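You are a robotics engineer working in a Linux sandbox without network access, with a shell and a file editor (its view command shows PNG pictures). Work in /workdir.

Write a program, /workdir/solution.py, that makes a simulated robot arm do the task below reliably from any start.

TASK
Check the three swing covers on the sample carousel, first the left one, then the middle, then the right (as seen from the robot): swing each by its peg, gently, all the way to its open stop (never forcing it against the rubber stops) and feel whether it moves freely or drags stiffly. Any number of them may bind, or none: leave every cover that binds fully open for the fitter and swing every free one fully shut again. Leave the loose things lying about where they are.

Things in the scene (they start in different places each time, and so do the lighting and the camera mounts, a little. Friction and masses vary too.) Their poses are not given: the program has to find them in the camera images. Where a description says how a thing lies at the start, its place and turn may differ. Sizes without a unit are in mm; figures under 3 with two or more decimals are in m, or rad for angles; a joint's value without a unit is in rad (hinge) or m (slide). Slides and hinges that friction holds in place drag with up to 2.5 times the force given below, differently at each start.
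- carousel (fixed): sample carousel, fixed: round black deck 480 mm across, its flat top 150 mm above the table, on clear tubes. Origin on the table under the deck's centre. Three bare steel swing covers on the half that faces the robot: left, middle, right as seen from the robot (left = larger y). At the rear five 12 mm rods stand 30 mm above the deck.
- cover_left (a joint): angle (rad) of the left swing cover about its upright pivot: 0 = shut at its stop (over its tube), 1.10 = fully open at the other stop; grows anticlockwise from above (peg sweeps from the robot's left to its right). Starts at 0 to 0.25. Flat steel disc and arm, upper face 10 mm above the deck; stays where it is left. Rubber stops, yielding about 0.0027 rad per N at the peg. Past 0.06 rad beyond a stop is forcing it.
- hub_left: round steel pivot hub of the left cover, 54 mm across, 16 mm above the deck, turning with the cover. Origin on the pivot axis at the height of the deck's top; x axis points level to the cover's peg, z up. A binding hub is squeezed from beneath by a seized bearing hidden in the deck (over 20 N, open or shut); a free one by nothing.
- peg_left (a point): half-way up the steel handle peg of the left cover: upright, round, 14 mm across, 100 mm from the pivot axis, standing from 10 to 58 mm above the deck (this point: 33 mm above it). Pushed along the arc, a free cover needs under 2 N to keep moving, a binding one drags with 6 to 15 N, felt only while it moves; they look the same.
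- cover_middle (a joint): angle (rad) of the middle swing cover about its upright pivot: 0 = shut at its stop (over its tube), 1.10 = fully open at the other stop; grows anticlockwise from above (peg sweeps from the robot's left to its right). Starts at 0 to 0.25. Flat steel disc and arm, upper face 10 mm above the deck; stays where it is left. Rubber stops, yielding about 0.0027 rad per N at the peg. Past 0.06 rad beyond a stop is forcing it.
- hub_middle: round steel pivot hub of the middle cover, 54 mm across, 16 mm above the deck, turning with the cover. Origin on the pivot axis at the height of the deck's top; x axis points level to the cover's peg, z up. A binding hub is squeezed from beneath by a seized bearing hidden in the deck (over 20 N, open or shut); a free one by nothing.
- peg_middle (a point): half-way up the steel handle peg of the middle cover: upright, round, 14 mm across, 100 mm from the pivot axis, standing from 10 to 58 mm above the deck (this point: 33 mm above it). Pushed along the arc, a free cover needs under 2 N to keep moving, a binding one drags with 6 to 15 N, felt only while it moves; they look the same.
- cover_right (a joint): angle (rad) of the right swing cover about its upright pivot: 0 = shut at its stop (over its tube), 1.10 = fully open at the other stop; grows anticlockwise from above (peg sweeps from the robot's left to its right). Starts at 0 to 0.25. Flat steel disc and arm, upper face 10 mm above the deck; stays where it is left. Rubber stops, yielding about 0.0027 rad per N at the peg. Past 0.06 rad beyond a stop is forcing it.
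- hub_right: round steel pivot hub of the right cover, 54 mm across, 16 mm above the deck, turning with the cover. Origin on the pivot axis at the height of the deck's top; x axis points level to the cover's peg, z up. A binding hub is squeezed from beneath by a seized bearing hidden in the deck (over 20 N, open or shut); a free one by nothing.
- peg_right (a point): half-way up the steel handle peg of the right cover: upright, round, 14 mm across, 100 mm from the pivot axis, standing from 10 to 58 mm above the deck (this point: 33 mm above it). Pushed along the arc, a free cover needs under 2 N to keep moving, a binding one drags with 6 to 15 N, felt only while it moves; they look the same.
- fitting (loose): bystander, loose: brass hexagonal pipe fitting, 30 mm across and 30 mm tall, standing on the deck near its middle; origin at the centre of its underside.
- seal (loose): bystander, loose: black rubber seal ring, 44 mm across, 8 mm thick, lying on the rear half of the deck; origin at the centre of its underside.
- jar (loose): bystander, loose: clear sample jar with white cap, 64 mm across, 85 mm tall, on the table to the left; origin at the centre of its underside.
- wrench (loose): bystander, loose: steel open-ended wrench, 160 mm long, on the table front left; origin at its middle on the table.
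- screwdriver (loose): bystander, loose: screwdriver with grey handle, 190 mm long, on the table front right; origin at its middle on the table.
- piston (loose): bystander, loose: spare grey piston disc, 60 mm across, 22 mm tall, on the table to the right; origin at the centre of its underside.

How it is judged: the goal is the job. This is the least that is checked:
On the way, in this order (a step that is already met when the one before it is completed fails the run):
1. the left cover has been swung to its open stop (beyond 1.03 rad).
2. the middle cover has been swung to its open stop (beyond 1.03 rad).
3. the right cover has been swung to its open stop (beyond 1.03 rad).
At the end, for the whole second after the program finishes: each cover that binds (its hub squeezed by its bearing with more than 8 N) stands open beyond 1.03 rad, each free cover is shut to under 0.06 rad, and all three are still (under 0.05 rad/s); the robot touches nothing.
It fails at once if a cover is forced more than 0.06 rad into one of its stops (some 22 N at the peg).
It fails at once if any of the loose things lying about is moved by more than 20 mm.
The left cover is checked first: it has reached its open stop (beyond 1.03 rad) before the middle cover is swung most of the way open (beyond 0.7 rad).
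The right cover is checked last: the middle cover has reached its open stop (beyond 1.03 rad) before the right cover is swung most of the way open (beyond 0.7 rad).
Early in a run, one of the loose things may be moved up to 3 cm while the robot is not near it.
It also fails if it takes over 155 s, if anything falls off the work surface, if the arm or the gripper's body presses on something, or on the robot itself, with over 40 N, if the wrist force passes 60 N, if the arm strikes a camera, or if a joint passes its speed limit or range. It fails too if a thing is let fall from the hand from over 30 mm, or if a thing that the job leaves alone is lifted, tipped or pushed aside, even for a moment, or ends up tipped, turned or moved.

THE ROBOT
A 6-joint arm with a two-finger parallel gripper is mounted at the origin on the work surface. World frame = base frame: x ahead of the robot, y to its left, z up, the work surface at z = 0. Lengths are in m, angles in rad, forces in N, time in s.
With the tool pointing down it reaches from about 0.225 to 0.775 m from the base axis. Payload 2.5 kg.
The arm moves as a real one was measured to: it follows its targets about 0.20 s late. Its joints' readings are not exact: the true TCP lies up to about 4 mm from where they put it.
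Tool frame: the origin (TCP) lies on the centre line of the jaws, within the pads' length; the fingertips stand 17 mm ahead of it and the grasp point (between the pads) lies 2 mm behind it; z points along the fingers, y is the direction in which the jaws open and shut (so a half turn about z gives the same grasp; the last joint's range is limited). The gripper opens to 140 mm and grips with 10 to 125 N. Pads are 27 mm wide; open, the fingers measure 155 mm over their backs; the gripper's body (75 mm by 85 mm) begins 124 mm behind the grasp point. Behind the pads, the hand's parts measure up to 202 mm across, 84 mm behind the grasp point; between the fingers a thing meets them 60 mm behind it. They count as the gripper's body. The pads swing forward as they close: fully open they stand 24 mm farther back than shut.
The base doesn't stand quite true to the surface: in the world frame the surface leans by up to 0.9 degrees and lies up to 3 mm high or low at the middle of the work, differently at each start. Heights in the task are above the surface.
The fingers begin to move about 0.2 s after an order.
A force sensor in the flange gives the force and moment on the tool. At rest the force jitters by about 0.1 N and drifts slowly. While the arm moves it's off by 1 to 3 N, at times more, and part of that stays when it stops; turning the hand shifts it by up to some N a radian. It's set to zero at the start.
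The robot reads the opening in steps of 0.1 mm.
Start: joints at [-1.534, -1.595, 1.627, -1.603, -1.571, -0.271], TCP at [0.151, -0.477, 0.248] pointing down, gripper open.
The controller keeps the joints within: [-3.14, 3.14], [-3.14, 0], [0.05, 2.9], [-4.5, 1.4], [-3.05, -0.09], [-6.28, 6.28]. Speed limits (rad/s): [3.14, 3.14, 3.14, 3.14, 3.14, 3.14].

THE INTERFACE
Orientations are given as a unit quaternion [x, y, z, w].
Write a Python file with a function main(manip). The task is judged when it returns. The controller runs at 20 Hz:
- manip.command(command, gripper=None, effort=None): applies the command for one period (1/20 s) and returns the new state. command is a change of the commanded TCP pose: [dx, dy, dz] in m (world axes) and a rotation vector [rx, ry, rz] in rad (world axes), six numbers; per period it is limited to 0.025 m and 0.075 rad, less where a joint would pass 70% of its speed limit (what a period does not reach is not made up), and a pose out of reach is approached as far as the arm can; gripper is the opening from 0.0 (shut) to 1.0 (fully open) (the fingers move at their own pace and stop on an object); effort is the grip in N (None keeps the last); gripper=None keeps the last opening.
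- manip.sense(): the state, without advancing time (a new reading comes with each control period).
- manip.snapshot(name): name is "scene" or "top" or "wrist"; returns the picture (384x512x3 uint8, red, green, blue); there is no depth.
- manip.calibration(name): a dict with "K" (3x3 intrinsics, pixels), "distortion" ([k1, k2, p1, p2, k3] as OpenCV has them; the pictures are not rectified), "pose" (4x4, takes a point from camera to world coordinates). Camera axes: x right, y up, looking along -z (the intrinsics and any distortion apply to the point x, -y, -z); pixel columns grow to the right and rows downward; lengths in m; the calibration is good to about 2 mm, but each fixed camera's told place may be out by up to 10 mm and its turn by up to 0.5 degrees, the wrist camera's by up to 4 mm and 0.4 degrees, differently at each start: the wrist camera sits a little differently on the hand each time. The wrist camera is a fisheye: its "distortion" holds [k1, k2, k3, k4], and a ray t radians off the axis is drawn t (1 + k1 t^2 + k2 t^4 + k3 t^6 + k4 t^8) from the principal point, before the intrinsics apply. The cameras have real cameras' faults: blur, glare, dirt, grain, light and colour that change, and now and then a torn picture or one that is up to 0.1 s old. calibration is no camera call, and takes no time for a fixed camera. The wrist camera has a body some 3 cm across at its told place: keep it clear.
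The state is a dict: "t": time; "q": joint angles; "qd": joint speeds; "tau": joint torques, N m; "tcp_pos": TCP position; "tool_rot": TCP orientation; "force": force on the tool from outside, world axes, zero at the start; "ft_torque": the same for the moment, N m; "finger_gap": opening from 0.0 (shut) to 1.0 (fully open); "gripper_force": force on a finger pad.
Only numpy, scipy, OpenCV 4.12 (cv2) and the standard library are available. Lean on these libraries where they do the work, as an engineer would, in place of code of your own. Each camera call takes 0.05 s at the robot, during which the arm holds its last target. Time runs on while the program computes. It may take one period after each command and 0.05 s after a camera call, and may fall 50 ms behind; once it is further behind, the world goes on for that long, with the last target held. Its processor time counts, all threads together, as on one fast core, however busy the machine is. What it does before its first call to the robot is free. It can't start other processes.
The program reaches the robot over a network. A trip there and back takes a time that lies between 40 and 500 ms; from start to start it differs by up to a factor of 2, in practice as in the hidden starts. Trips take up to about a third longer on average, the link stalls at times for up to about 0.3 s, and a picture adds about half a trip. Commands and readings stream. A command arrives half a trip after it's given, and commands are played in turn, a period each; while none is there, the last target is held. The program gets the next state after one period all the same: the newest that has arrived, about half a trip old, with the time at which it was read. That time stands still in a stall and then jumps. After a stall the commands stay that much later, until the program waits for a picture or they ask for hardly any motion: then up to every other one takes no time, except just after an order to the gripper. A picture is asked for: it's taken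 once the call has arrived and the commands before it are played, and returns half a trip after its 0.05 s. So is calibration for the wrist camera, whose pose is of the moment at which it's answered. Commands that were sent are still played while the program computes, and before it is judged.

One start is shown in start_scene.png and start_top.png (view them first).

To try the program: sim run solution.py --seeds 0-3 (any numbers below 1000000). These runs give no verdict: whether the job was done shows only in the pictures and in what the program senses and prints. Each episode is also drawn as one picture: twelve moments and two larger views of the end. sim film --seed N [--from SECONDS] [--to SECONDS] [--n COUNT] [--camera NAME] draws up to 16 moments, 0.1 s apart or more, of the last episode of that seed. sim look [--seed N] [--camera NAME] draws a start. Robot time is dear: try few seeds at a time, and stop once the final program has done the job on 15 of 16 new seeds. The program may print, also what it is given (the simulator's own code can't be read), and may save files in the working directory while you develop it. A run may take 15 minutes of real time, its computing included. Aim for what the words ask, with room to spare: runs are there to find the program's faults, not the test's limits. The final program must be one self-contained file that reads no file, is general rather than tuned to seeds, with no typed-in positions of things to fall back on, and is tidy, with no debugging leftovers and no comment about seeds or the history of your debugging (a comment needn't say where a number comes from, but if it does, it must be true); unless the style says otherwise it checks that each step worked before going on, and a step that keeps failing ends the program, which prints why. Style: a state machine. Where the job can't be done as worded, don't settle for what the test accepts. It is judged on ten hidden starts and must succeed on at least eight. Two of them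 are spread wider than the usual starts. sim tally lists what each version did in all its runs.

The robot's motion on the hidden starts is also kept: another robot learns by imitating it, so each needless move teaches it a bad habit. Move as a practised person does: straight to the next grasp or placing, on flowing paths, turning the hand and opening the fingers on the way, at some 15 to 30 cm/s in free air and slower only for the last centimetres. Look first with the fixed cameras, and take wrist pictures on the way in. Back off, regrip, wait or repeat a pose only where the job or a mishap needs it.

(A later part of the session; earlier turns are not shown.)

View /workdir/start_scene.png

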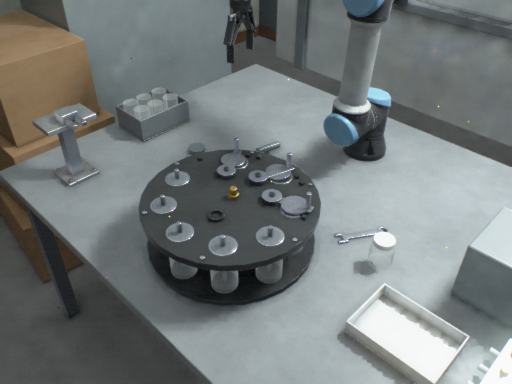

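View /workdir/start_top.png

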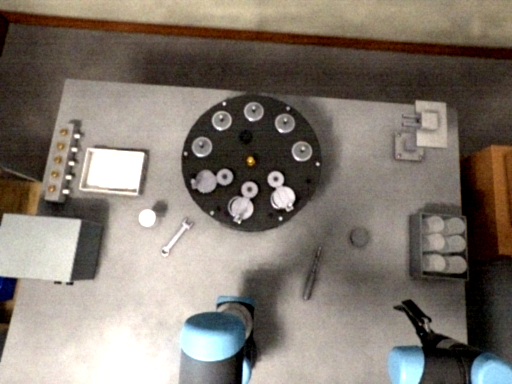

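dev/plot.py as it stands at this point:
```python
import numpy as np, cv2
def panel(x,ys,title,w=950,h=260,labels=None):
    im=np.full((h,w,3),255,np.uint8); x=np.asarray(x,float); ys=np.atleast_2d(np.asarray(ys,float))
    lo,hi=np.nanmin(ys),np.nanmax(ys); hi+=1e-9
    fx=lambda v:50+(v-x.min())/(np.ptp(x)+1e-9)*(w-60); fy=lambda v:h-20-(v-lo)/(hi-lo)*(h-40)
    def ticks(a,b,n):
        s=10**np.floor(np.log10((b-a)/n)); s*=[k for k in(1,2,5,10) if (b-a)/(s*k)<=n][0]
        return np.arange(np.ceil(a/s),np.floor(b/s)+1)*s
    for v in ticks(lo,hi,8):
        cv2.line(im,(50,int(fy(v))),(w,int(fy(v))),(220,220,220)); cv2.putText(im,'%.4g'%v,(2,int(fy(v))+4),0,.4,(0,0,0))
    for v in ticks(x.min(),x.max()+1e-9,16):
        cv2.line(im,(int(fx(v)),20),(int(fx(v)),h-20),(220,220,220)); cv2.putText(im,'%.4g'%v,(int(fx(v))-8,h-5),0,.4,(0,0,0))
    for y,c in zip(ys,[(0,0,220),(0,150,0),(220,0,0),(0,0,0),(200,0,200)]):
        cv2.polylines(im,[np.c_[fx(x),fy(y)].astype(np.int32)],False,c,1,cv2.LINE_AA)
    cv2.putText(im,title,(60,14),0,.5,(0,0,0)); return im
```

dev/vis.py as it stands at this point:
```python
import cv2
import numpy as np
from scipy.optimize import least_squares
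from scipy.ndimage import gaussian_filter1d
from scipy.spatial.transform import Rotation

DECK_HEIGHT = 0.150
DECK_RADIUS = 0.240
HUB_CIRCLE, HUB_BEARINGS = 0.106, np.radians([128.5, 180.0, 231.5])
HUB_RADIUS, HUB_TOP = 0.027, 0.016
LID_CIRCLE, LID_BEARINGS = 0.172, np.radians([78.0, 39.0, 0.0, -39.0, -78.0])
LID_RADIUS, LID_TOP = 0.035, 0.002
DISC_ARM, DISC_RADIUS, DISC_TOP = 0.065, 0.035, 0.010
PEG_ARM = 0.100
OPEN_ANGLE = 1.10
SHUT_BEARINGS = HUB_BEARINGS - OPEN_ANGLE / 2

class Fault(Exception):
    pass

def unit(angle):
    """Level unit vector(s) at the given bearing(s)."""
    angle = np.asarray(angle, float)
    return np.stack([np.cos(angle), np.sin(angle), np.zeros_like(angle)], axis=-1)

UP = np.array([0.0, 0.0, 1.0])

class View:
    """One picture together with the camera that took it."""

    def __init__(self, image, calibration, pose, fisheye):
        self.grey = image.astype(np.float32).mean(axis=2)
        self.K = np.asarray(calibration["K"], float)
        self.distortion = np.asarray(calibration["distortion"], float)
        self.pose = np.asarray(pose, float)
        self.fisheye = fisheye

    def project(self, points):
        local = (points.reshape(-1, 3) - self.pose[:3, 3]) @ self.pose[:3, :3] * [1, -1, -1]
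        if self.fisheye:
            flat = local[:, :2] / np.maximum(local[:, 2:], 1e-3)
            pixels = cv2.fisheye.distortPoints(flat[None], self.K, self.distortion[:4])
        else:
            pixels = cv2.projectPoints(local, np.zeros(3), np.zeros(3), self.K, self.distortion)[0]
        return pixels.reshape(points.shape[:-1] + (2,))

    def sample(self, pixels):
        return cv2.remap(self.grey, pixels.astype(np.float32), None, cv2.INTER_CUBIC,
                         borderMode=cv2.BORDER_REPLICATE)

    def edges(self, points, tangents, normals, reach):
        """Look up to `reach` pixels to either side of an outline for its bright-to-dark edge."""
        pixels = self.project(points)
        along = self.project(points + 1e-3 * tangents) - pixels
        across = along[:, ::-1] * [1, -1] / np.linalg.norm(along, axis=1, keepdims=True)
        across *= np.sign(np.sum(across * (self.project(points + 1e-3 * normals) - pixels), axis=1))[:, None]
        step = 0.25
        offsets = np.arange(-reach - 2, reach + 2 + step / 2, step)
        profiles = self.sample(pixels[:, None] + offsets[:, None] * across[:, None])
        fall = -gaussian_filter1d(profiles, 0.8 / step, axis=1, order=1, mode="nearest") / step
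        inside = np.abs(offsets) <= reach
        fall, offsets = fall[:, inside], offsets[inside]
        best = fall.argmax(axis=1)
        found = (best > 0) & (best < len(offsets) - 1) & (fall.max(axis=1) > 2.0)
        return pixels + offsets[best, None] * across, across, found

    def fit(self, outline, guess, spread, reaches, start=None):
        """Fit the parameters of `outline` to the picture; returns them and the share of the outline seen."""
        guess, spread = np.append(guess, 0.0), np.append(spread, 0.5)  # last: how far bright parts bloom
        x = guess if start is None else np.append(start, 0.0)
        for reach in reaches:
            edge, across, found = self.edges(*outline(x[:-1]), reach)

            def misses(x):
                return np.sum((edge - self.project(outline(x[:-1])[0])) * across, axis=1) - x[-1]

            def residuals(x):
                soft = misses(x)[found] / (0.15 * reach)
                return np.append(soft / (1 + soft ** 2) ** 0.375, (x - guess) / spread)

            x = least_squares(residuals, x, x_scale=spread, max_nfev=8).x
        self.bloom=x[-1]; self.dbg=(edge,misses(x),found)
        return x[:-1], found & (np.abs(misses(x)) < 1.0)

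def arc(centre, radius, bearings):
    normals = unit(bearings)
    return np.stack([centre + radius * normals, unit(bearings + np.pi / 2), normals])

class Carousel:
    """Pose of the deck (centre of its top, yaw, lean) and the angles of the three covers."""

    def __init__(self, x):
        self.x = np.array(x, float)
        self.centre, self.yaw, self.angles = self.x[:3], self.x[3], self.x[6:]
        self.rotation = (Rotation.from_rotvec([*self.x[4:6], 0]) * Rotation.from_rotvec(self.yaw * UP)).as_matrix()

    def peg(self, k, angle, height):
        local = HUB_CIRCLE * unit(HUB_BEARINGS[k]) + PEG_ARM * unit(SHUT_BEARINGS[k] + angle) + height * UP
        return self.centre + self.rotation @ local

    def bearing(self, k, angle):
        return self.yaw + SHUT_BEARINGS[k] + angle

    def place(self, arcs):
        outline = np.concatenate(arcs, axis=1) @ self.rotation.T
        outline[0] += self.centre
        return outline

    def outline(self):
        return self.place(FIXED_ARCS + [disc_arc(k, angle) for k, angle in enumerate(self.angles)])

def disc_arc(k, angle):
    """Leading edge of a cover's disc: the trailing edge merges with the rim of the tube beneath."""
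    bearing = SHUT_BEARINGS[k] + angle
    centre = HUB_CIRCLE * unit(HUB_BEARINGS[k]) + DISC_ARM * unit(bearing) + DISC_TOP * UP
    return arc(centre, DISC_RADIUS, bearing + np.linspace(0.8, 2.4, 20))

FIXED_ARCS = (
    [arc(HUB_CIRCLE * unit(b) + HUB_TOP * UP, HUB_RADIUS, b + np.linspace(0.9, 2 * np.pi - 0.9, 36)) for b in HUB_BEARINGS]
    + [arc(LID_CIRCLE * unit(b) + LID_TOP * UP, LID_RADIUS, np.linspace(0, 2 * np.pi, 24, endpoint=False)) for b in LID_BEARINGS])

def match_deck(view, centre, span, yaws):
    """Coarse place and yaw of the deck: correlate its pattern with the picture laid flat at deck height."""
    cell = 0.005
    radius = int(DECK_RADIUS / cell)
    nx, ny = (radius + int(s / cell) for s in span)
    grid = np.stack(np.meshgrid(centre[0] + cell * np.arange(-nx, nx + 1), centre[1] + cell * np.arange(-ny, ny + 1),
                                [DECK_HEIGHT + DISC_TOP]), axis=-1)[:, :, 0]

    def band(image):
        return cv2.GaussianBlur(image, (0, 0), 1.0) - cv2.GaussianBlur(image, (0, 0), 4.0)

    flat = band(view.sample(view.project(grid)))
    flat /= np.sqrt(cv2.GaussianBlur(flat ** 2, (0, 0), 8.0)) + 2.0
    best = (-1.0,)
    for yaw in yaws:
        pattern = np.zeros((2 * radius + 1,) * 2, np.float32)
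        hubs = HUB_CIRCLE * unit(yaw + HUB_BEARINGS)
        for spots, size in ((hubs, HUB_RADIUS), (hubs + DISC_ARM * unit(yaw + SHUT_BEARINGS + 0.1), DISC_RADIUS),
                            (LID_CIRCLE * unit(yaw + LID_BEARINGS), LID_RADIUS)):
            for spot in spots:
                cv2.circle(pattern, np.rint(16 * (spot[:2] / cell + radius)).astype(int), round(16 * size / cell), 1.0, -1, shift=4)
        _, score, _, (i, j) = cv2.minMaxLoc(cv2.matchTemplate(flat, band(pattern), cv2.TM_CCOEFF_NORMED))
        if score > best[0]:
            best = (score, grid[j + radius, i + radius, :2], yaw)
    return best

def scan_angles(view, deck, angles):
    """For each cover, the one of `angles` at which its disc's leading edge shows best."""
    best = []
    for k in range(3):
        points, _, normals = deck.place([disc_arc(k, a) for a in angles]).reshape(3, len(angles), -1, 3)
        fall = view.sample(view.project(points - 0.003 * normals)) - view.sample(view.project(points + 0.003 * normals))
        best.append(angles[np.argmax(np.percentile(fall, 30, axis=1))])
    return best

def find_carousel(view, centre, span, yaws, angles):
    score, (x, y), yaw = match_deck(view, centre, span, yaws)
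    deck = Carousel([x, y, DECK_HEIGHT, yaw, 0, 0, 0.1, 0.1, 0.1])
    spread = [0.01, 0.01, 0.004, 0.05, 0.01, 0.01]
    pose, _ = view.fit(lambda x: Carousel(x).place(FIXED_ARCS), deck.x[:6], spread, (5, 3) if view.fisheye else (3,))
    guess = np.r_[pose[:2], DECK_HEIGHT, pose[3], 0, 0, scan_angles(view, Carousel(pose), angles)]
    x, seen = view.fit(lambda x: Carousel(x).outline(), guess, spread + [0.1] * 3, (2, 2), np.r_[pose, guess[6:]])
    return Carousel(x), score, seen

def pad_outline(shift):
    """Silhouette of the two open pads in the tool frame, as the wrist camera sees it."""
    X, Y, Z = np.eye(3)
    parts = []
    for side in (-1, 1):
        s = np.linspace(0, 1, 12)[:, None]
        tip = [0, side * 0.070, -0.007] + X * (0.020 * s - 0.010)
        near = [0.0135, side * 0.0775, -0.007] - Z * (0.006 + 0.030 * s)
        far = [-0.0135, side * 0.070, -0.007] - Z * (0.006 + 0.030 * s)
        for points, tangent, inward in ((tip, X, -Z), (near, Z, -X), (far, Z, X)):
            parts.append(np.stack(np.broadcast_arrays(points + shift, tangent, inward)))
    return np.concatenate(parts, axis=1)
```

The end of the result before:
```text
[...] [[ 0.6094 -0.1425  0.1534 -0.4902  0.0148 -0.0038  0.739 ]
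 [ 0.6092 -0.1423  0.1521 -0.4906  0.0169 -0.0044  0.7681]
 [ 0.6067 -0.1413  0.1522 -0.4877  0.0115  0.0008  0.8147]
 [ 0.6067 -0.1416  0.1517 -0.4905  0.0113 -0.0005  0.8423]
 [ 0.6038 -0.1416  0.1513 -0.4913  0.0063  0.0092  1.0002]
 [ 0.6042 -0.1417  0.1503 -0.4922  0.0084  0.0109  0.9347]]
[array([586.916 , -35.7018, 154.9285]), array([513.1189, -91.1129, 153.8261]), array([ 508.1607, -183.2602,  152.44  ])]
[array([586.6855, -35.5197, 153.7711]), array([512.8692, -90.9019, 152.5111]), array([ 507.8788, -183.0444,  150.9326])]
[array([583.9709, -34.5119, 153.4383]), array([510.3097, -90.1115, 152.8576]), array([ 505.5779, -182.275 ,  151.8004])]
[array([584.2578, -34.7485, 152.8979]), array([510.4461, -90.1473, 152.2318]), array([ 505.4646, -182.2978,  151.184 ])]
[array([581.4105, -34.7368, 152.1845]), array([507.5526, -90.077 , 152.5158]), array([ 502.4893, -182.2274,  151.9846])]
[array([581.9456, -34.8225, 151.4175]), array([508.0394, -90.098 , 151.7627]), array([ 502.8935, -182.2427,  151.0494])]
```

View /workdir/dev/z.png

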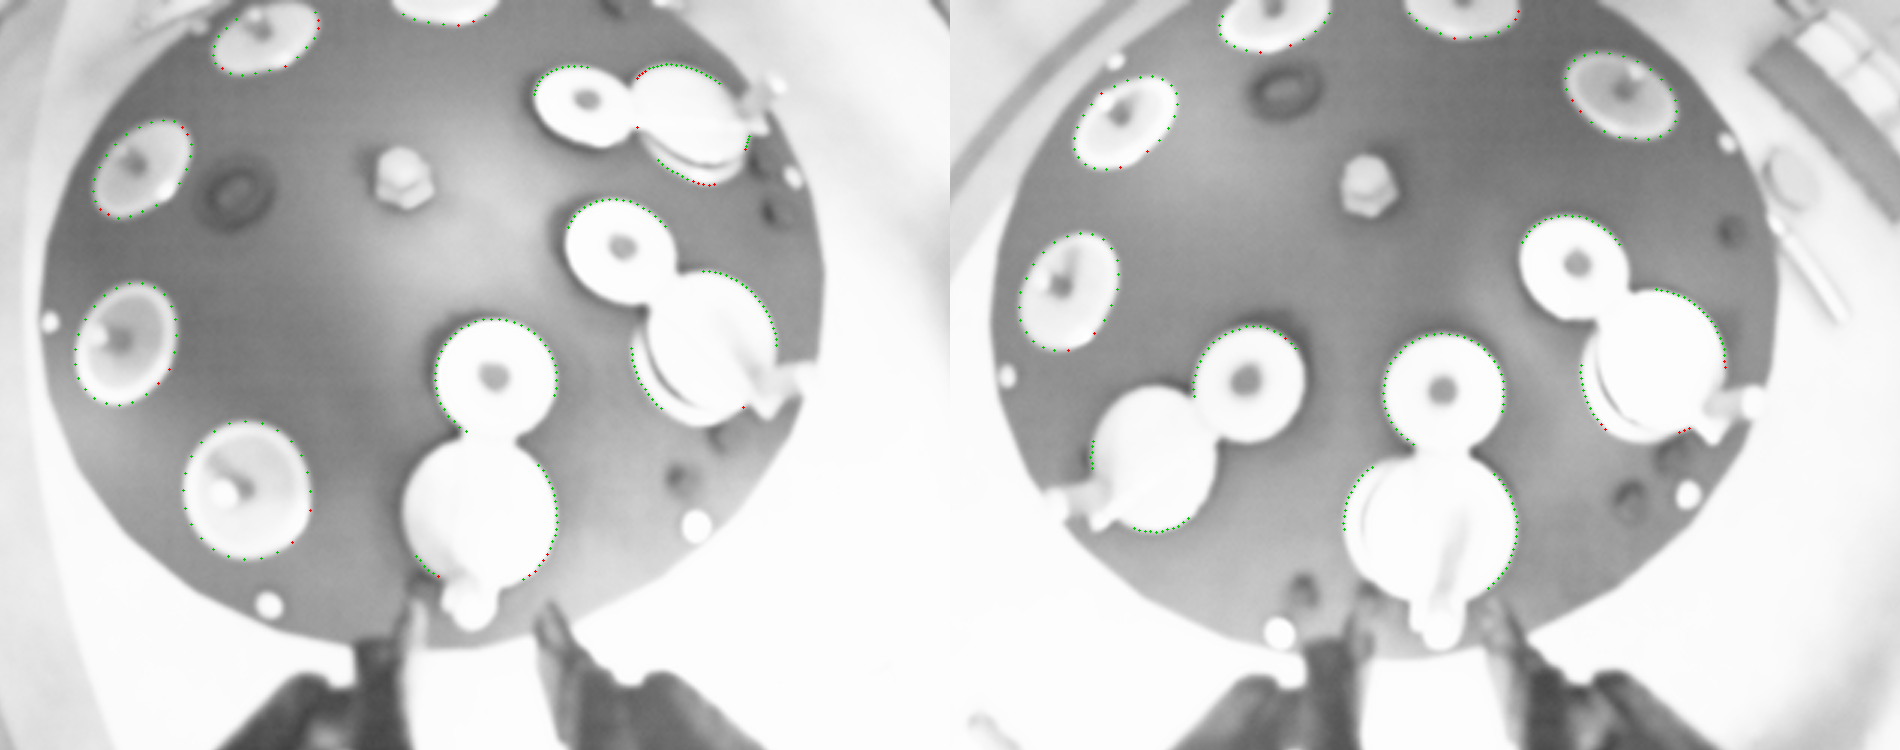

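```bash
cd /workdir; python3 - <<'E'
s=open('dev/vis.py').read()
s=s.replace("0.106, np.radians([128.5, 180.0, 231.5])","0.110, np.radians([130.0, 180.0, 230.0])").replace("0.172, np","0.174, np").replace("LID_TOP = 0.035","LID_TOP = 0.0345").replace("0.065, 0.035, 0.010","0.065, 0.0355, 0.010").replace("HUB_BEARINGS - OPEN_ANGLE / 2","HUB_BEARINGS - 0.56")
# drop edge points where the part's side wall shows
s=s.replace("def edges(self, points, tangents, normals, reach)","def edges(self, points, tangents, normals, walls, reach)")
s=s.replace("& (fall.max(axis=1) > 2.0)\n","& (fall.max(axis=1) > 2.0)\n        usable = np.sum((self.project(points + walls) - pixels) * across, axis=1) < 1.0\n        usable &= np.all((pixels > 3) & (pixels < np.array(self.grey.shape[::-1]) - 4), axis=1)\n")
s=s.replace("across, across, found\n","across, across, found & usable, usable\n").replace("across, found\n\n","across, found & usable, usable\n\n")
s=s.replace("edge, across, found = self","edge, across, found, usable = self").replace("found & (np.abs(misses(x)) < 1.0)","(found & (np.abs(misses(x)) < 1.0))[usable]")
s=s.replace("def arc(centre, radius, bearings)","def arc(centre, radius, wall, bearings)").replace("np.stack([centre + radius * normals, unit(bearings + np.pi / 2), normals])","np.stack(np.broadcast_arrays(centre + radius * normals, unit(bearings + np.pi / 2), normals, -wall * UP))")
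s=s.replace("DISC_RADIUS, bearing + np","DISC_RADIUS, 0.003, bearing + np").replace("HUB_RADIUS, b + np","HUB_RADIUS, 0.012, b + np").replace("LID_RADIUS, np.lin","LID_RADIUS, LID_TOP, np.lin")
s=s.replace("points, _, normals = deck","points, _, normals, _ = deck").replace("reshape(3, len(angles)","reshape(4, len(angles)").replace("tangent, inward)))","tangent, inward, 0.0)))")
open('dev/vis.py','w').write(s)
E
python3 dev/t1.py | tail -8
cat dev/vis.py > dev/p2.py; cat >> dev/p2.py <<'E'

import pickle
def main(m):
    np.set_printoptions(precision=4,suppress=True,linewidth=170)
    s=m.sense(); log=[]; pics=[]; tag=['start']
    def pose(s):
        T=np.eye(4);T[:3,:3]=Rotation.from_quat(s['tool_rot']).as_matrix();T[:3,3]=s['tcp_pos'];return T
    r=pose(s); cur=np.r_[s['tcp_pos'],np.arctan2(r[1,0],r[0,0])]; yaw0=cur[3]
    def step(p,g=None):
        nonlocal cur,s
        d=p-cur;cur=np.array(p);s=m.command([*d[:3],0,0,d[3]],gripper=g,effort=10);log.append((tag[0],cur.copy(),s))
    def go(t,T,g=None):
        a=cur.copy(); n=int(T*20)
        for i in range(1,n+1):
            u=i/n; step(a+(np.array(t)-a)*(10*u**3-15*u**4+6*u**5),g)
    ct=m.calibration('top');it=m.snapshot('top');cw=m.calibration('wrist');iw=m.snapshot('wrist')
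    A=np.arange(-.05,.36,.02)
    D,sc,seen=find_carousel(View(it,ct,ct['pose'],False),[.6,0],(.2,.35),np.arange(-.9,.91,.06),A);print('top',D.x,sc,seen.mean())
    X=np.linalg.inv(r)@cw['pose'];X0=X.copy()
    sh,seen=View(iw,cw,X,True).fit(pad_outline,np.zeros(3),[.003]*3,(7,3,2));X[:3,3]-=sh;print('pads',X0[:3,3],sh,seen.mean())
    Ds=[]
    def P(k,a,h): return np.r_[D.peg(k,a,h),D.bearing(k,a)-np.pi]
    def ang(k,s):
        l=D.rotation.T@(s['tcp_pos']-D.centre)-HUB_CIRCLE*unit(HUB_BEARINGS[k]);return (np.arctan2(l[1],l[0])-SHUT_BEARINGS[k]+np.pi)%(2*np.pi)-np.pi
    def push(s): T=pose(s);return s['ft_torque']@T[:3,0]/.22
    try:
      for k in range(3):
        tag[0]='move'
        go(P(k,D.angles[k],.12),3.2 if k==0 else 1.4,.35);go(cur,.3)
        im=m.snapshot('wrist');s=m.sense();pics.append((im,s))
        D,sc,seen=find_carousel(View(im,cw,pose(s)@X,True),D.centre,(.04,.04),D.yaw+np.array([-.04,0,.04]),A);print('wrist',D.x,sc,seen.mean());Ds.append(D.x)
        if seen.mean()<.7: return
        a=D.angles[k]+.015
        tag[0]='down%d'%k;go(P(k,a,.04),1.);go(cur,1.);base=push(s)
        tag[0]='grip%d'%k;go(cur,1.4,0.)
        for d,end in((1,1.1),(-1,0)):
            tag[0]='swing%d%+d'%(k,d);a0=a;n=50;i0=len(log)
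            for i in range(1,n+1):
                u=i/n;a=a0+(end-d*.07-a0)*(1-np.cos(np.pi*u))/2;step(P(k,a,.04))
            drag=np.median([d*(push(x[2])-base) for x in log[-15:]]);sg=-1
            tag[0]='creep%d%+d'%(k,d)
            for i in range(160):
                if d*(a-ang(k,s))<.018:a+=d*.0015
                step(P(k,a,.04))
                if abs(push(s)-base)>max(abs(drag)+3,5) and abs(ang(k,s)-end)<.08 or d*(a-end)>.06:break
            print(k,d,'drag',drag,'stop',ang(k,s),a,push(s)-base,s['finger_gap']*140,s['gripper_force'])
            tag[0]='hold%d%+d'%(k,d);go(cur,1.)
        tag[0]='rel%d'%k;go(P(k,a+.025,.04),.4);go(cur,.6,.35);go(cur+[0,0,.06,0],.6)
      go(cur+[0,0,.03,0],.5);go(cur,.3);im=m.snapshot('wrist');pics.append((im,m.sense()))
    finally:
      pickle.dump(dict(log=log,pics=pics,ct=ct,it=it,cw=cw,iw=iw,X0=X0,X=X,Ds=Ds),open('/workdir/dev/d2_%d.pkl'%int(abs(ct['pose'][0,3])*1e5),'wb'))
E
sim run dev/p2.py --seeds 0-2
```

```text
[ 0.6096 -0.1435  0.1513 -0.4891  0.0137  0.0018  0.0521  0.1652  0.1557] 0.6645106673240662 0.976 0.7531074515838532 0.08188879199999999
[ 0.6095 -0.1433  0.1505 -0.4883  0.0152  0.0012  0.0523  0.1643  0.1511] 0.6083462238311768 0.961038961038961 0.706916805233336 0.08212303100000007
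[ 0.6077 -0.1419  0.1498 -0.4877  0.0129  0.0027  0.0554  0.1809  0.1835] 0.6145854592323303 0.9886792452830189 0.7547248576815994 0.10507348699999985
[ 0.6077 -0.1421  0.1496 -0.4903  0.0123  0.0016  0.0582  0.1826  0.1789] 0.565041184425354 0.9872340425531915 0.7616901645384042 0.08514227100000005
[ 0.6048 -0.1413  0.1488 -0.4926  0.0079  0.0104  0.0578  0.2063  0.1858] 0.6595413684844971 0.9847908745247148 0.9502637367166311 0.08627692299999978
[ 0.6052 -0.1415  0.1481 -0.4935  0.0096  0.0109  0.0548  0.2088  0.1848] 0.5855965614318848 0.9915966386554622 0.9448877500792998 0.08425458299999988
[ 0.6064 -0.1419  0.15   -0.493   0.0092  0.0061  0.0807  0.1604  0.1744] 0.5455157160758972 0.8863636363636364 1.0857465930477979 0.08076922099999972
[ 0.6067 -0.1442  0.1505 -0.5025  0.0014  0.0017 -0.05    0.2046  0.1806] 0.37268662452697754 0.6782945736434108 1.0476363548116079 0.08863710299999994
seed 0: ran (84.34 s, 0.36 s of it while the program computed)
  peaks (forces smoothed over 0.04 s; joint_speed as a share of its limit): {'wrist_N': 14.87, 'joint_speed': 0.6}
  printed:
    top [ 0.6126 -0.1404  0.1549 -0.503   0.0065 -0.0023  0.0316  0.18    0.1731] 0.689642608165741 1.0
    pads [ 0.0646 -0.0027 -0.2074] [-0.0035  0.0022  0.    ] 1.0
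    wrist [ 0.6096 -0.1434  0.1516 -0.4893  0.0125  0.0012  0.0533  0.1646  0.1544] 0.6336073279380798 0.9795081967213115
    0 1 drag 1.079832239879544 stop 1.119286736557548 1.1380000000000041 5.050137023805469 13.111999999999998 15.70228099822998
    0 -1 drag 2.460021809483802 stop 0.00857342013436213 -0.009499999999999982 -5.961306664119334 13.111999999999998 15.287355333566666
    wrist [ 0.6073 -0.1406  0.1496 -0.4751  0.0107  0.002   0.0171  0.1799  0.178 ] 0.6136168241500854 0.9881889763779528
    1 1 drag 1.8466236126278164 stop 1.0968126944111312 1.1140000000000032 5.500175963532843 13.260999999999997 16.022190749645233
    1 -1 drag 1.4393784379277847 stop -0.02632772412300044 -0.0425 -5.4343149039764675 13.260999999999997 15.435824990272522
    wrist [ 0.6046 -0.1411  0.1492 -0.4893  0.0089  0.0112  0.0168  0.0394  0.1836] 0.6328501105308533 0.9757085020242915
    2 1 drag 6.189551276356308 stop 1.1210434234523827 1.1395000000000042 9.480980530619105 13.260999999999997 15.397729575634003
    2 -1 drag 2.515366329028893 stop 0.003340699384441592 -0.01549999999999998 -5.644039488238539 13.260999999999997 14.938142448663712
seed 1: ran (90.77 s, 0.25 s of it while the program computed)
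  peaks (forces smoothed over 0.04 s; joint_speed as a share of its limit): {'wrist_N': 13.71, 'joint_speed': 0.57}
  printed:
    top [ 0.6409  0.0977  0.1465 -0.1203  0.0069  0.0134  0.1415  0.2566  0.2474] 0.7271308302879333 1.0
    pads [ 0.0646 -0.0027 -0.2074] [-0.0028 -0.0017  0.0001] 0.9305555555555556
    wrist [ 0.6509  0.0836  0.1468 -0.1154 -0.0013  0.0125  0.137   0.2565  0.2461] 0.5916846990585327 0.991701244813278
    0 1 drag 3.7412235467347337 stop 1.1222643206995375 1.133500000000004 7.239903836059626 13.260999999999997 15.359297096729279
    0 -1 drag 6.066113219496299 stop 0.044038038530252344 0.026500000000000024 -4.2737981178310305 13.260999999999997 14.798722118139267
    wrist [ 0.6485  0.0836  0.1457 -0.11   -0.004   0.0156  0.0639  0.2565  0.251 ] 0.5547108054161072 0.9838709677419355
    1 1 drag 1.1367519801800976 stop 1.1097944739603696 1.1275000000000037 5.40648105310785 13.260999999999997 14.053117632865906
    1 -1 drag 2.2114889663273223 stop 0.0896329665716693 0.07000000000000006 -2.315969661281125 13.260999999999997 15.97147822380066
    wrist [ 0.6466  0.0825  0.1448 -0.1128 -0.0065  0.0181  0.0605  0.1324  0.2515] 0.5596172213554382 1.0
    2 1 drag 5.669237436846923 stop 1.121229568212871 1.1395000000000042 9.316306674936817 13.260999999999997 16.041541546583176
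    2 -1 drag 2.704371564458706 stop 0.0756093682706016 0.05650000000000005 -2.3905596627851686 13.260999999999997 15.148309618234634
seed 2: ran (76.44 s, 0.32 s of it while the program computed)
  peaks (forces smoothed over 0.04 s; joint_speed as a share of its limit): {'wrist_N': 12.76, 'joint_speed': 0.61}
  printed:
    top [ 0.6387 -0.1007  0.1564 -0.5852  0.0036 -0.007   0.1437  0.2402  0.2078] 0.7175312638282776 1.0
    pads [ 0.0646 -0.0027 -0.2074] [-0.0041  0.0017  0.001 ] 0.9583333333333334
    wrist [ 0.6302 -0.1045  0.1481 -0.5826  0.0114  0.0028  0.1318  0.2232  0.2112] 0.5972270369529724 0.9795081967213115
    0 1 drag 1.3427588218969162 stop 1.117985756621482 1.135000000000004 5.439568281243264 13.260999999999997 14.778262227773666
    0 -1 drag 1.498212785286835 stop -0.0027055994974132247 -0.019999999999999983 -5.290535201183781 13.260999999999997 15.23361325263977
    wrist [ 0.6292 -0.1045  0.1465 -0.5755  0.0077  0.0041  0.0175  0.229   0.2079] 0.5783663392066956 0.9880478087649402
    1 1 drag 4.681980820530089 stop 1.108599684256661 1.1260000000000037 8.157831506733345 13.260999999999997 14.945208728313446
    1 -1 drag 3.121672912429071 stop -0.018891800991018393 -0.0365 -6.434170763690826 13.260999999999997 15.584658086299896
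    wrist [ 0.6282 -0.1051  0.146  -0.5799  0.0018  0.0053  0.044   0.0104  0.205 ] 0.6000120043754578 1.0
    2 1 drag 2.506864873267558 stop 1.120578974622795 1.136500000000004 5.995641139486616 13.260999999999997 14.954273253679276
    2 -1 drag 0.46865857759405893 stop -0.010808694228654048 -0.02899999999999999 -5.219557644437118 13.260999999999997 15.609509646892548
seed 0 drawn, picture: /workdir/pics/film_5_0.png
seed 1 drawn, picture: /workdir/pics/film_5_1.png
seed 2 drawn, picture: /workdir/pics/film_5_2.png
3 run
```

```bash
cd /workdir; ls -tr dev/*.pkl; cat > dev/a2.py <<'E'
import sys,glob,os;sys.path.insert(0,'dev')
from plot import *;import pickle
from vis import *
rows=[]
for f in sorted(glob.glob('dev/d2_*.pkl'),key=os.path.getmtime):
  d=pickle.load(open(f,'rb'));row=[];row2=[]
  for k in range(3):
    L=[x for x in d['log'] if x[0].rstrip('+-1')[-1:]==str(k) or x[0] in('down%d'%k,'grip%d'%k,'rel%d'%k) or x[0][-3:-2]==str(k)]
    L=[x for x in d['log'] if x[0] in [n%k for n in('down%d','grip%d','swing%d+1','swing%d-1','creep%d+1','creep%d-1','hold%d+1','hold%d-1','rel%d')]]
    g=lambda n:np.array([x[2][n] for x in L]);Rm=Rotation.from_quat(g('tool_rot')).as_matrix();t=g('t')
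    F=np.einsum('nij,ni->nj',Rm,g('force'));M=np.einsum('nij,ni->nj',Rm,g('ft_torque'))/.22;F-=F[30:40].mean(0);M-=M[30:40].mean(0)
    D=Carousel(d['Ds'][k]);a=(np.arctan2(Rm[:,1,0],Rm[:,0,0])+np.pi-D.bearing(k,0)+np.pi)%(2*np.pi)-np.pi
    row.append(panel(t,[M[:,0],-F[:,1],M[:,1],a*10,F[:,2]],'red Mx, green -Fy, blue My, blk ang*10, Fz',w=660,h=420))
  rows.append(np.hstack(row))
cv2.imwrite('dev/z.png',np.vstack(rows))
E
python3 dev/a2.py
```

View /workdir/dev/z.png

View /workdir/pics/film_5_1.png

```text
dev/d0_32507.pkl
dev/d1.pkl
dev/d2_31386.pkl
dev/d2_32507.pkl
dev/d2_31806.pkl
```

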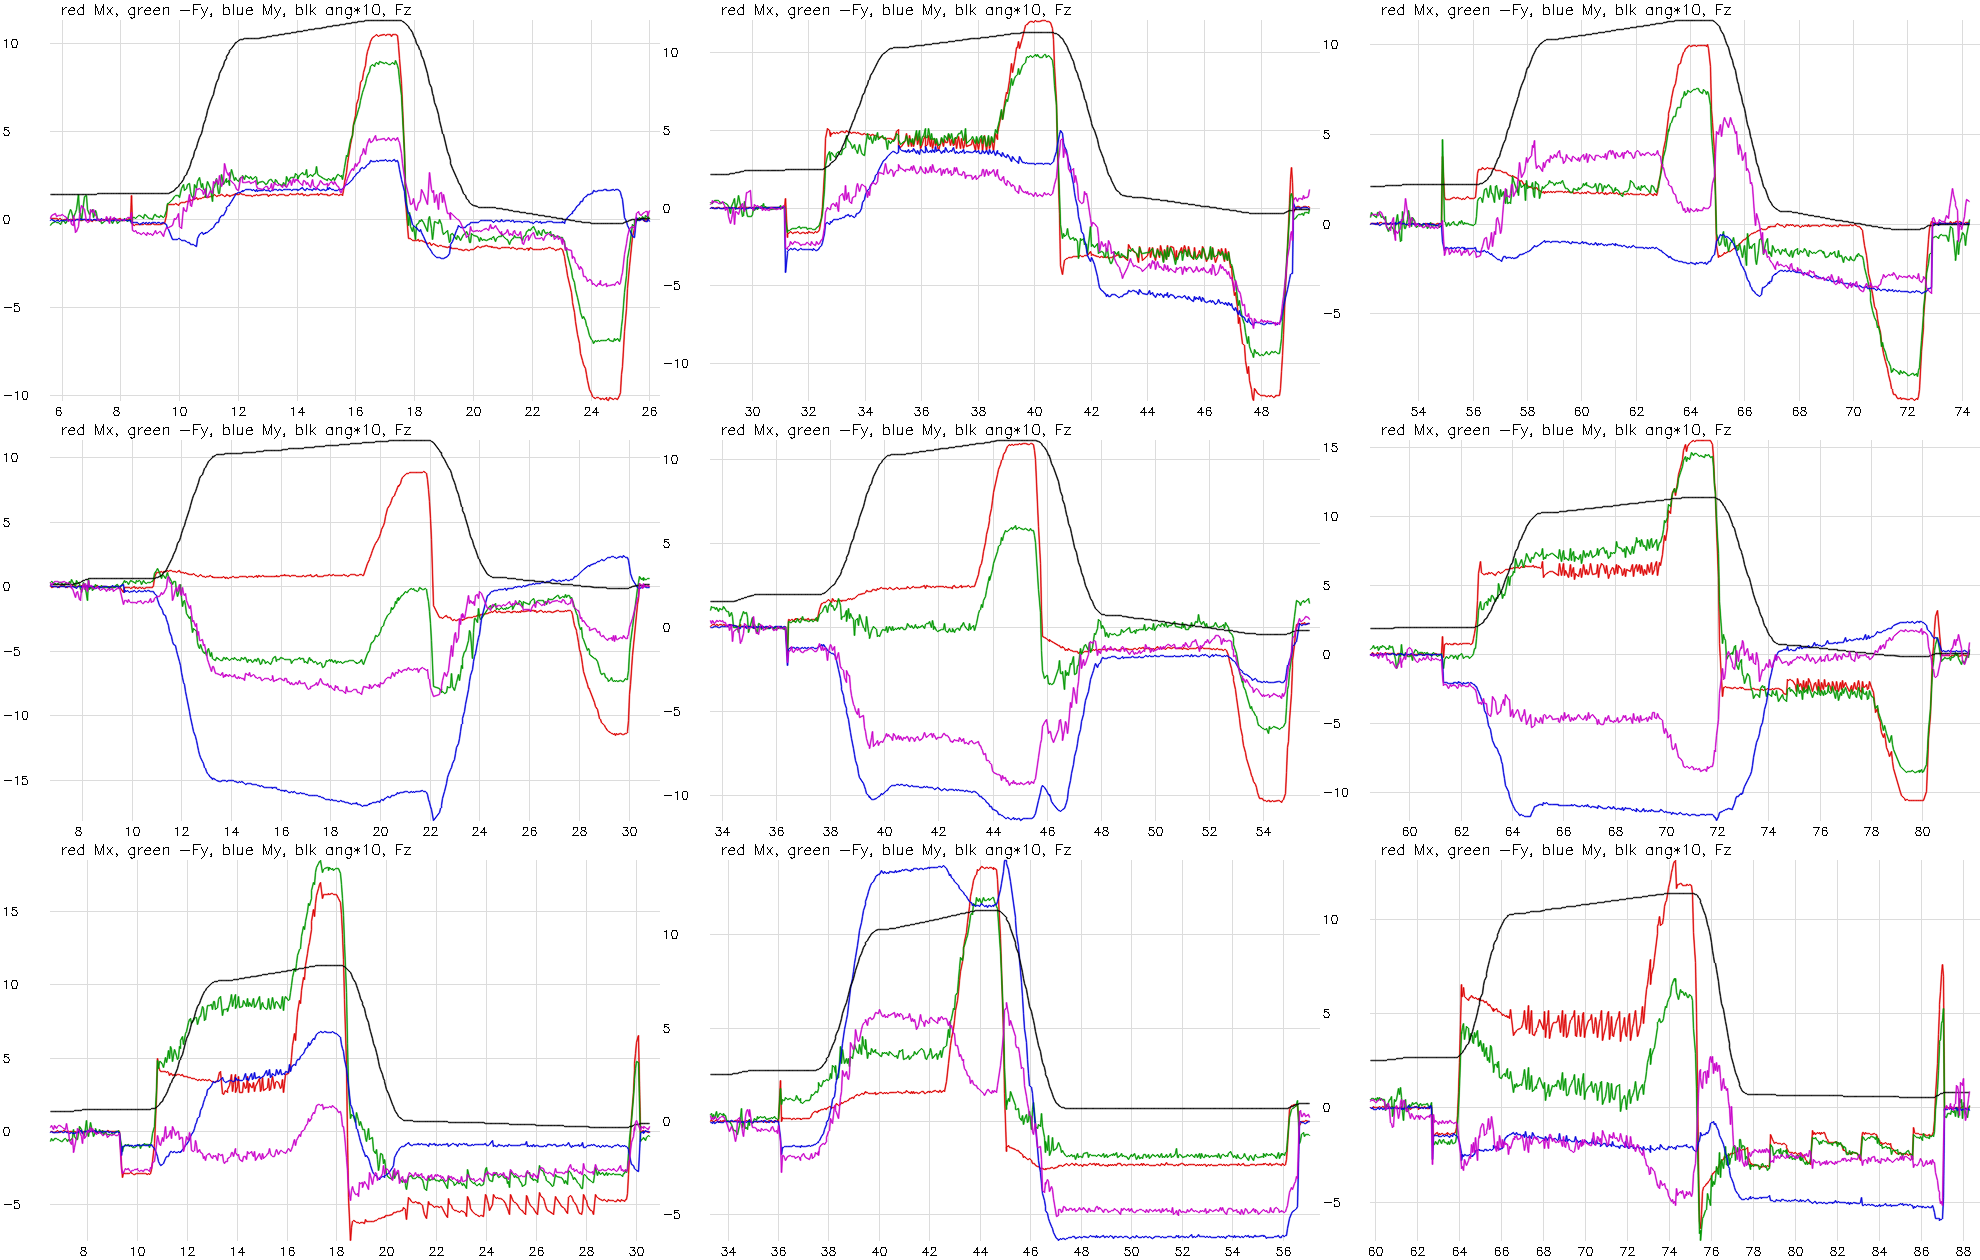

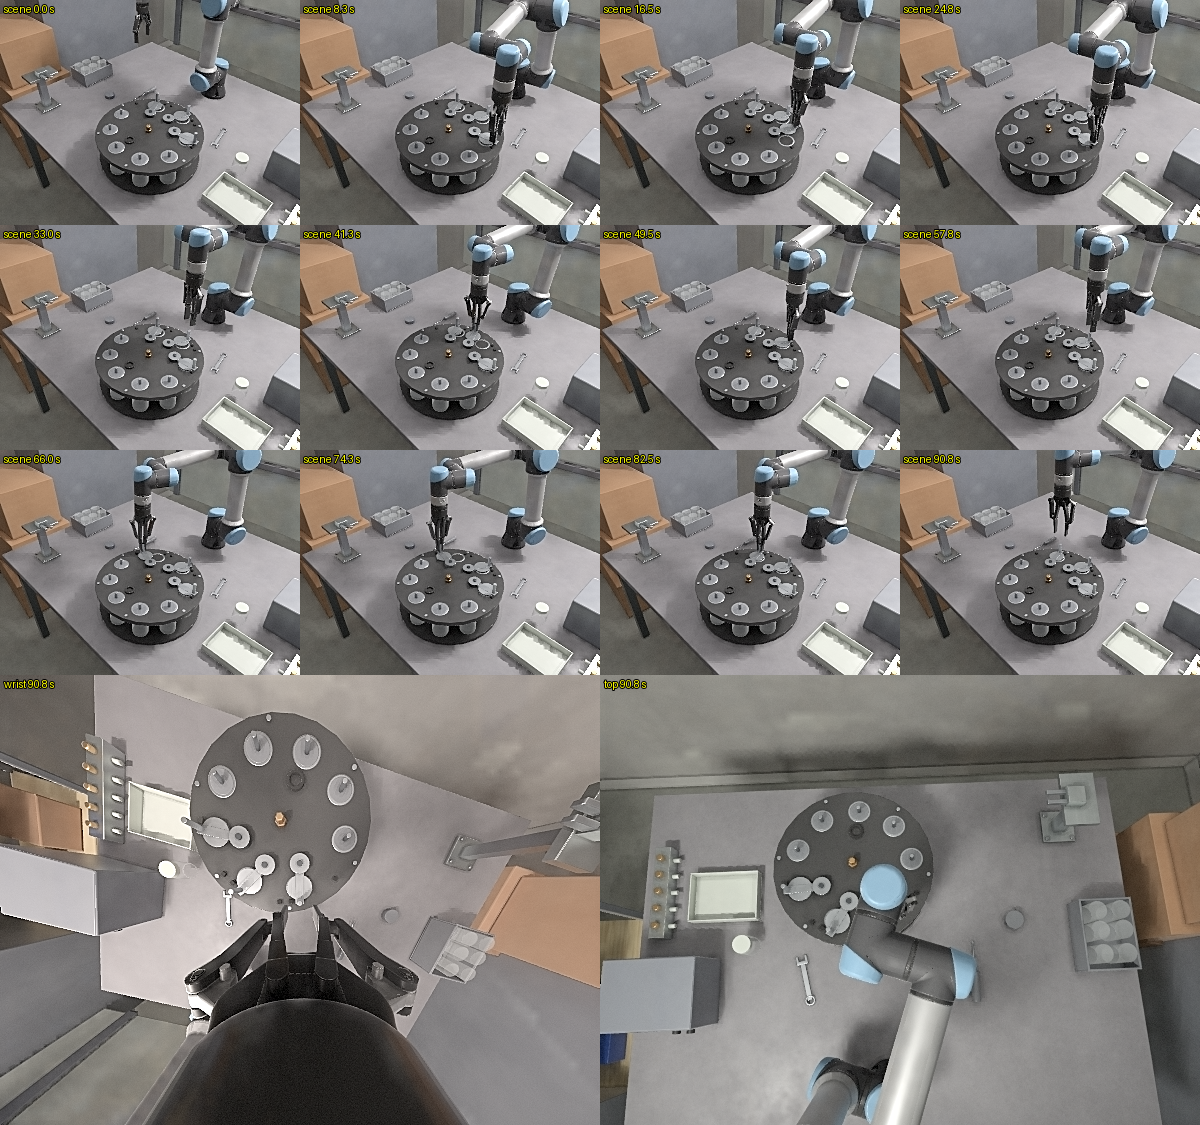

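```bash
cd /workdir; cat > dev/a3.py <<'E'
import sys,glob,os;sys.path.insert(0,'dev')
import pickle
from vis import *
np.set_printoptions(precision=3,suppress=True,linewidth=170)
for f in sorted(glob.glob('dev/d2_*.pkl'),key=os.path.getmtime):
  d=pickle.load(open(f,'rb'));print(f)
  for k in range(3):
    def get(n):
      L=[x for x in d['log'] if x[0] in n];g=lambda n:np.array([x[2][n] for x in L]);Rm=Rotation.from_quat(g('tool_rot')).as_matrix()
      return g('tcp_pos'),np.einsum('nij,ni->nj',Rm,g('force')),np.einsum('nij,ni->nj',Rm,g('ft_torque')),np.array([x[1] for x in L])
    p,F0,M0,c=get(['grip%d'%k]);print(k,'cmd off',(p[5]-c[5,:3])*1e3,end=' ');F0=F0[:8].mean(0);M0=M0[:8].mean(0)
    out=[]
    for dr in (1,-1):
      p,F,M,c=get(['creep%d%+d'%(k,dr),'hold%d%+d'%(k,dr)]);F=F-F0;M=M-M0
      m=dr*M[:,0]/.22;b=np.median(m[15:30]);sel=(m>b+1.8)&(m<m.max()-1)
      print('| Mx',round(b,2),'Mz/.1',round(np.median(dr*M[15:30,2])/.1,2),end=' ')
      if sel.sum()<5: print('none',end=' ');continue
      for D in (Carousel(d['Ds'][0]),Carousel(d['Ds'][k])):
        l=(p-D.centre)@D.rotation-HUB_CIRCLE*unit(HUB_BEARINGS[k]);a=(np.arctan2(l[:,1],l[:,0])-SHUT_BEARINGS[k]+np.pi)%(2*np.pi)-np.pi
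        q=np.polyfit(m[sel]-b,a[sel],1);print('%.3f'%q[1],end=' ')
      print('k %.4f lever %.3f'%(q[0],-np.polyfit(F[20:,1],M[20:,0],1)[0]),end=' ')
    print()
E
python3 dev/a3.py
sed -e 's/go(cur,1.4,0.)/eff[0]=60;go(cur,1.4,17\/140)/; s/effort=10/effort=eff[0]/; s/tag=\[.start.\]/tag=["start"];eff=[60]/; s/3.2 if k==0 else 1.4/4.2 if k==0 else 1.6/; s/d2_%d/d3_%d/; s/end-d\*.07/end-d*.04/; s/a=D.angles\[k\]+.015/a=D.angles[k]/' dev/p2.py > dev/p3.py; diff dev/p2.py dev/p3.py
```

```text
dev/d2_31386.pkl
0 cmd off [ 0.002 -0.003  0.002] | Mx 1.39 Mz/.1 0.55 1.110 1.110 k 0.0021 lever 0.304 | Mx 1.56 Mz/.1 0.25 0.005 0.005 k -0.0021 lever 0.309 
1 cmd off [-0.004  0.001  0.002] | Mx 4.08 Mz/.1 0.44 1.112 1.100 k 0.0021 lever 0.318 | Mx 2.95 Mz/.1 0.84 0.010 -0.012 k -0.0020 lever 0.307 
2 cmd off [-0.009  0.004 -0.004] | Mx 1.78 Mz/.1 0.58 1.104 1.112 k 0.0020 lever 0.329 | Mx 0.09 Mz/.1 0.63 0.011 0.000 k -0.0022 lever 0.309 
dev/d2_32507.pkl
0 cmd off [0.004 0.    0.011] | Mx 0.74 Mz/.1 -0.51 1.111 1.111 k 0.0020 lever 0.319 | Mx 1.94 Mz/.1 0.25 0.017 0.017 k -0.0021 lever 0.338 
1 cmd off [ 0.006 -0.002  0.014] | Mx 2.31 Mz/.1 -0.44 1.089 1.090 k 0.0021 lever 0.315 | Mx 1.3 Mz/.1 0.35 0.014 -0.018 k -0.0021 lever 0.334 
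2 cmd off [0.001 0.007 0.002] | Mx 6.01 Mz/.1 -0.49 1.065 1.115 k 0.0019 lever 0.287 | Mx 2.45 Mz/.1 0.53 -0.006 0.009 k -0.0021 lever 0.318 
dev/d2_31806.pkl
0 cmd off [-0.973 -1.783 -0.029] | Mx 3.12 Mz/.1 -0.53 1.113 1.113 k 0.0021 lever 0.311 | Mx 4.87 Mz/.1 0.81 none 
1 cmd off [-0.972 -1.785 -0.039] | Mx 1.53 Mz/.1 0.29 1.101 1.101 k 0.0021 lever 0.311 | Mx 2.33 Mz/.1 0.79 none 
2 cmd off [-0.981 -1.79  -0.039] | Mx 4.2 Mz/.1 1.3 1.081 1.112 k 0.0019 lever 0.326 | Mx 3.01 Mz/.1 1.42 none 
184c184
<     s=m.sense(); log=[]; pics=[]; tag=['start']
---
>     s=m.sense(); log=[]; pics=[]; tag=["start"];eff=[60]
190c190
<         d=p-cur;cur=np.array(p);s=m.command([*d[:3],0,0,d[3]],gripper=g,effort=10);log.append((tag[0],cur.copy(),s))
---
>         d=p-cur;cur=np.array(p);s=m.command([*d[:3],0,0,d[3]],gripper=g,effort=eff[0]);log.append((tag[0],cur.copy(),s))
208c208
<         go(P(k,D.angles[k],.12),3.2 if k==0 else 1.4,.35);go(cur,.3)
---
>         go(P(k,D.angles[k],.12),4.2 if k==0 else 1.6,.35);go(cur,.3)
212c212
<         a=D.angles[k]+.015
---
>         a=D.angles[k]
214c214
<         tag[0]='grip%d'%k;go(cur,1.4,0.)
---
>         tag[0]='grip%d'%k;eff[0]=60;go(cur,1.4,17/140)
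218c218
<                 u=i/n;a=a0+(end-d*.07-a0)*(1-np.cos(np.pi*u))/2;step(P(k,a,.04))
---
>                 u=i/n;a=a0+(end-d*.04-a0)*(1-np.cos(np.pi*u))/2;step(P(k,a,.04))
230c230
<       pickle.dump(dict(log=log,pics=pics,ct=ct,it=it,cw=cw,iw=iw,X0=X0,X=X,Ds=Ds),open('/workdir/dev/d2_%d.pkl'%int(abs(ct['pose'][0,3])*1e5),'wb'))
---
>       pickle.dump(dict(log=log,pics=pics,ct=ct,it=it,cw=cw,iw=iw,X0=X0,X=X,Ds=Ds),open('/workdir/dev/d3_%d.pkl'%int(abs(ct['pose'][0,3])*1e5),'wb'))
```

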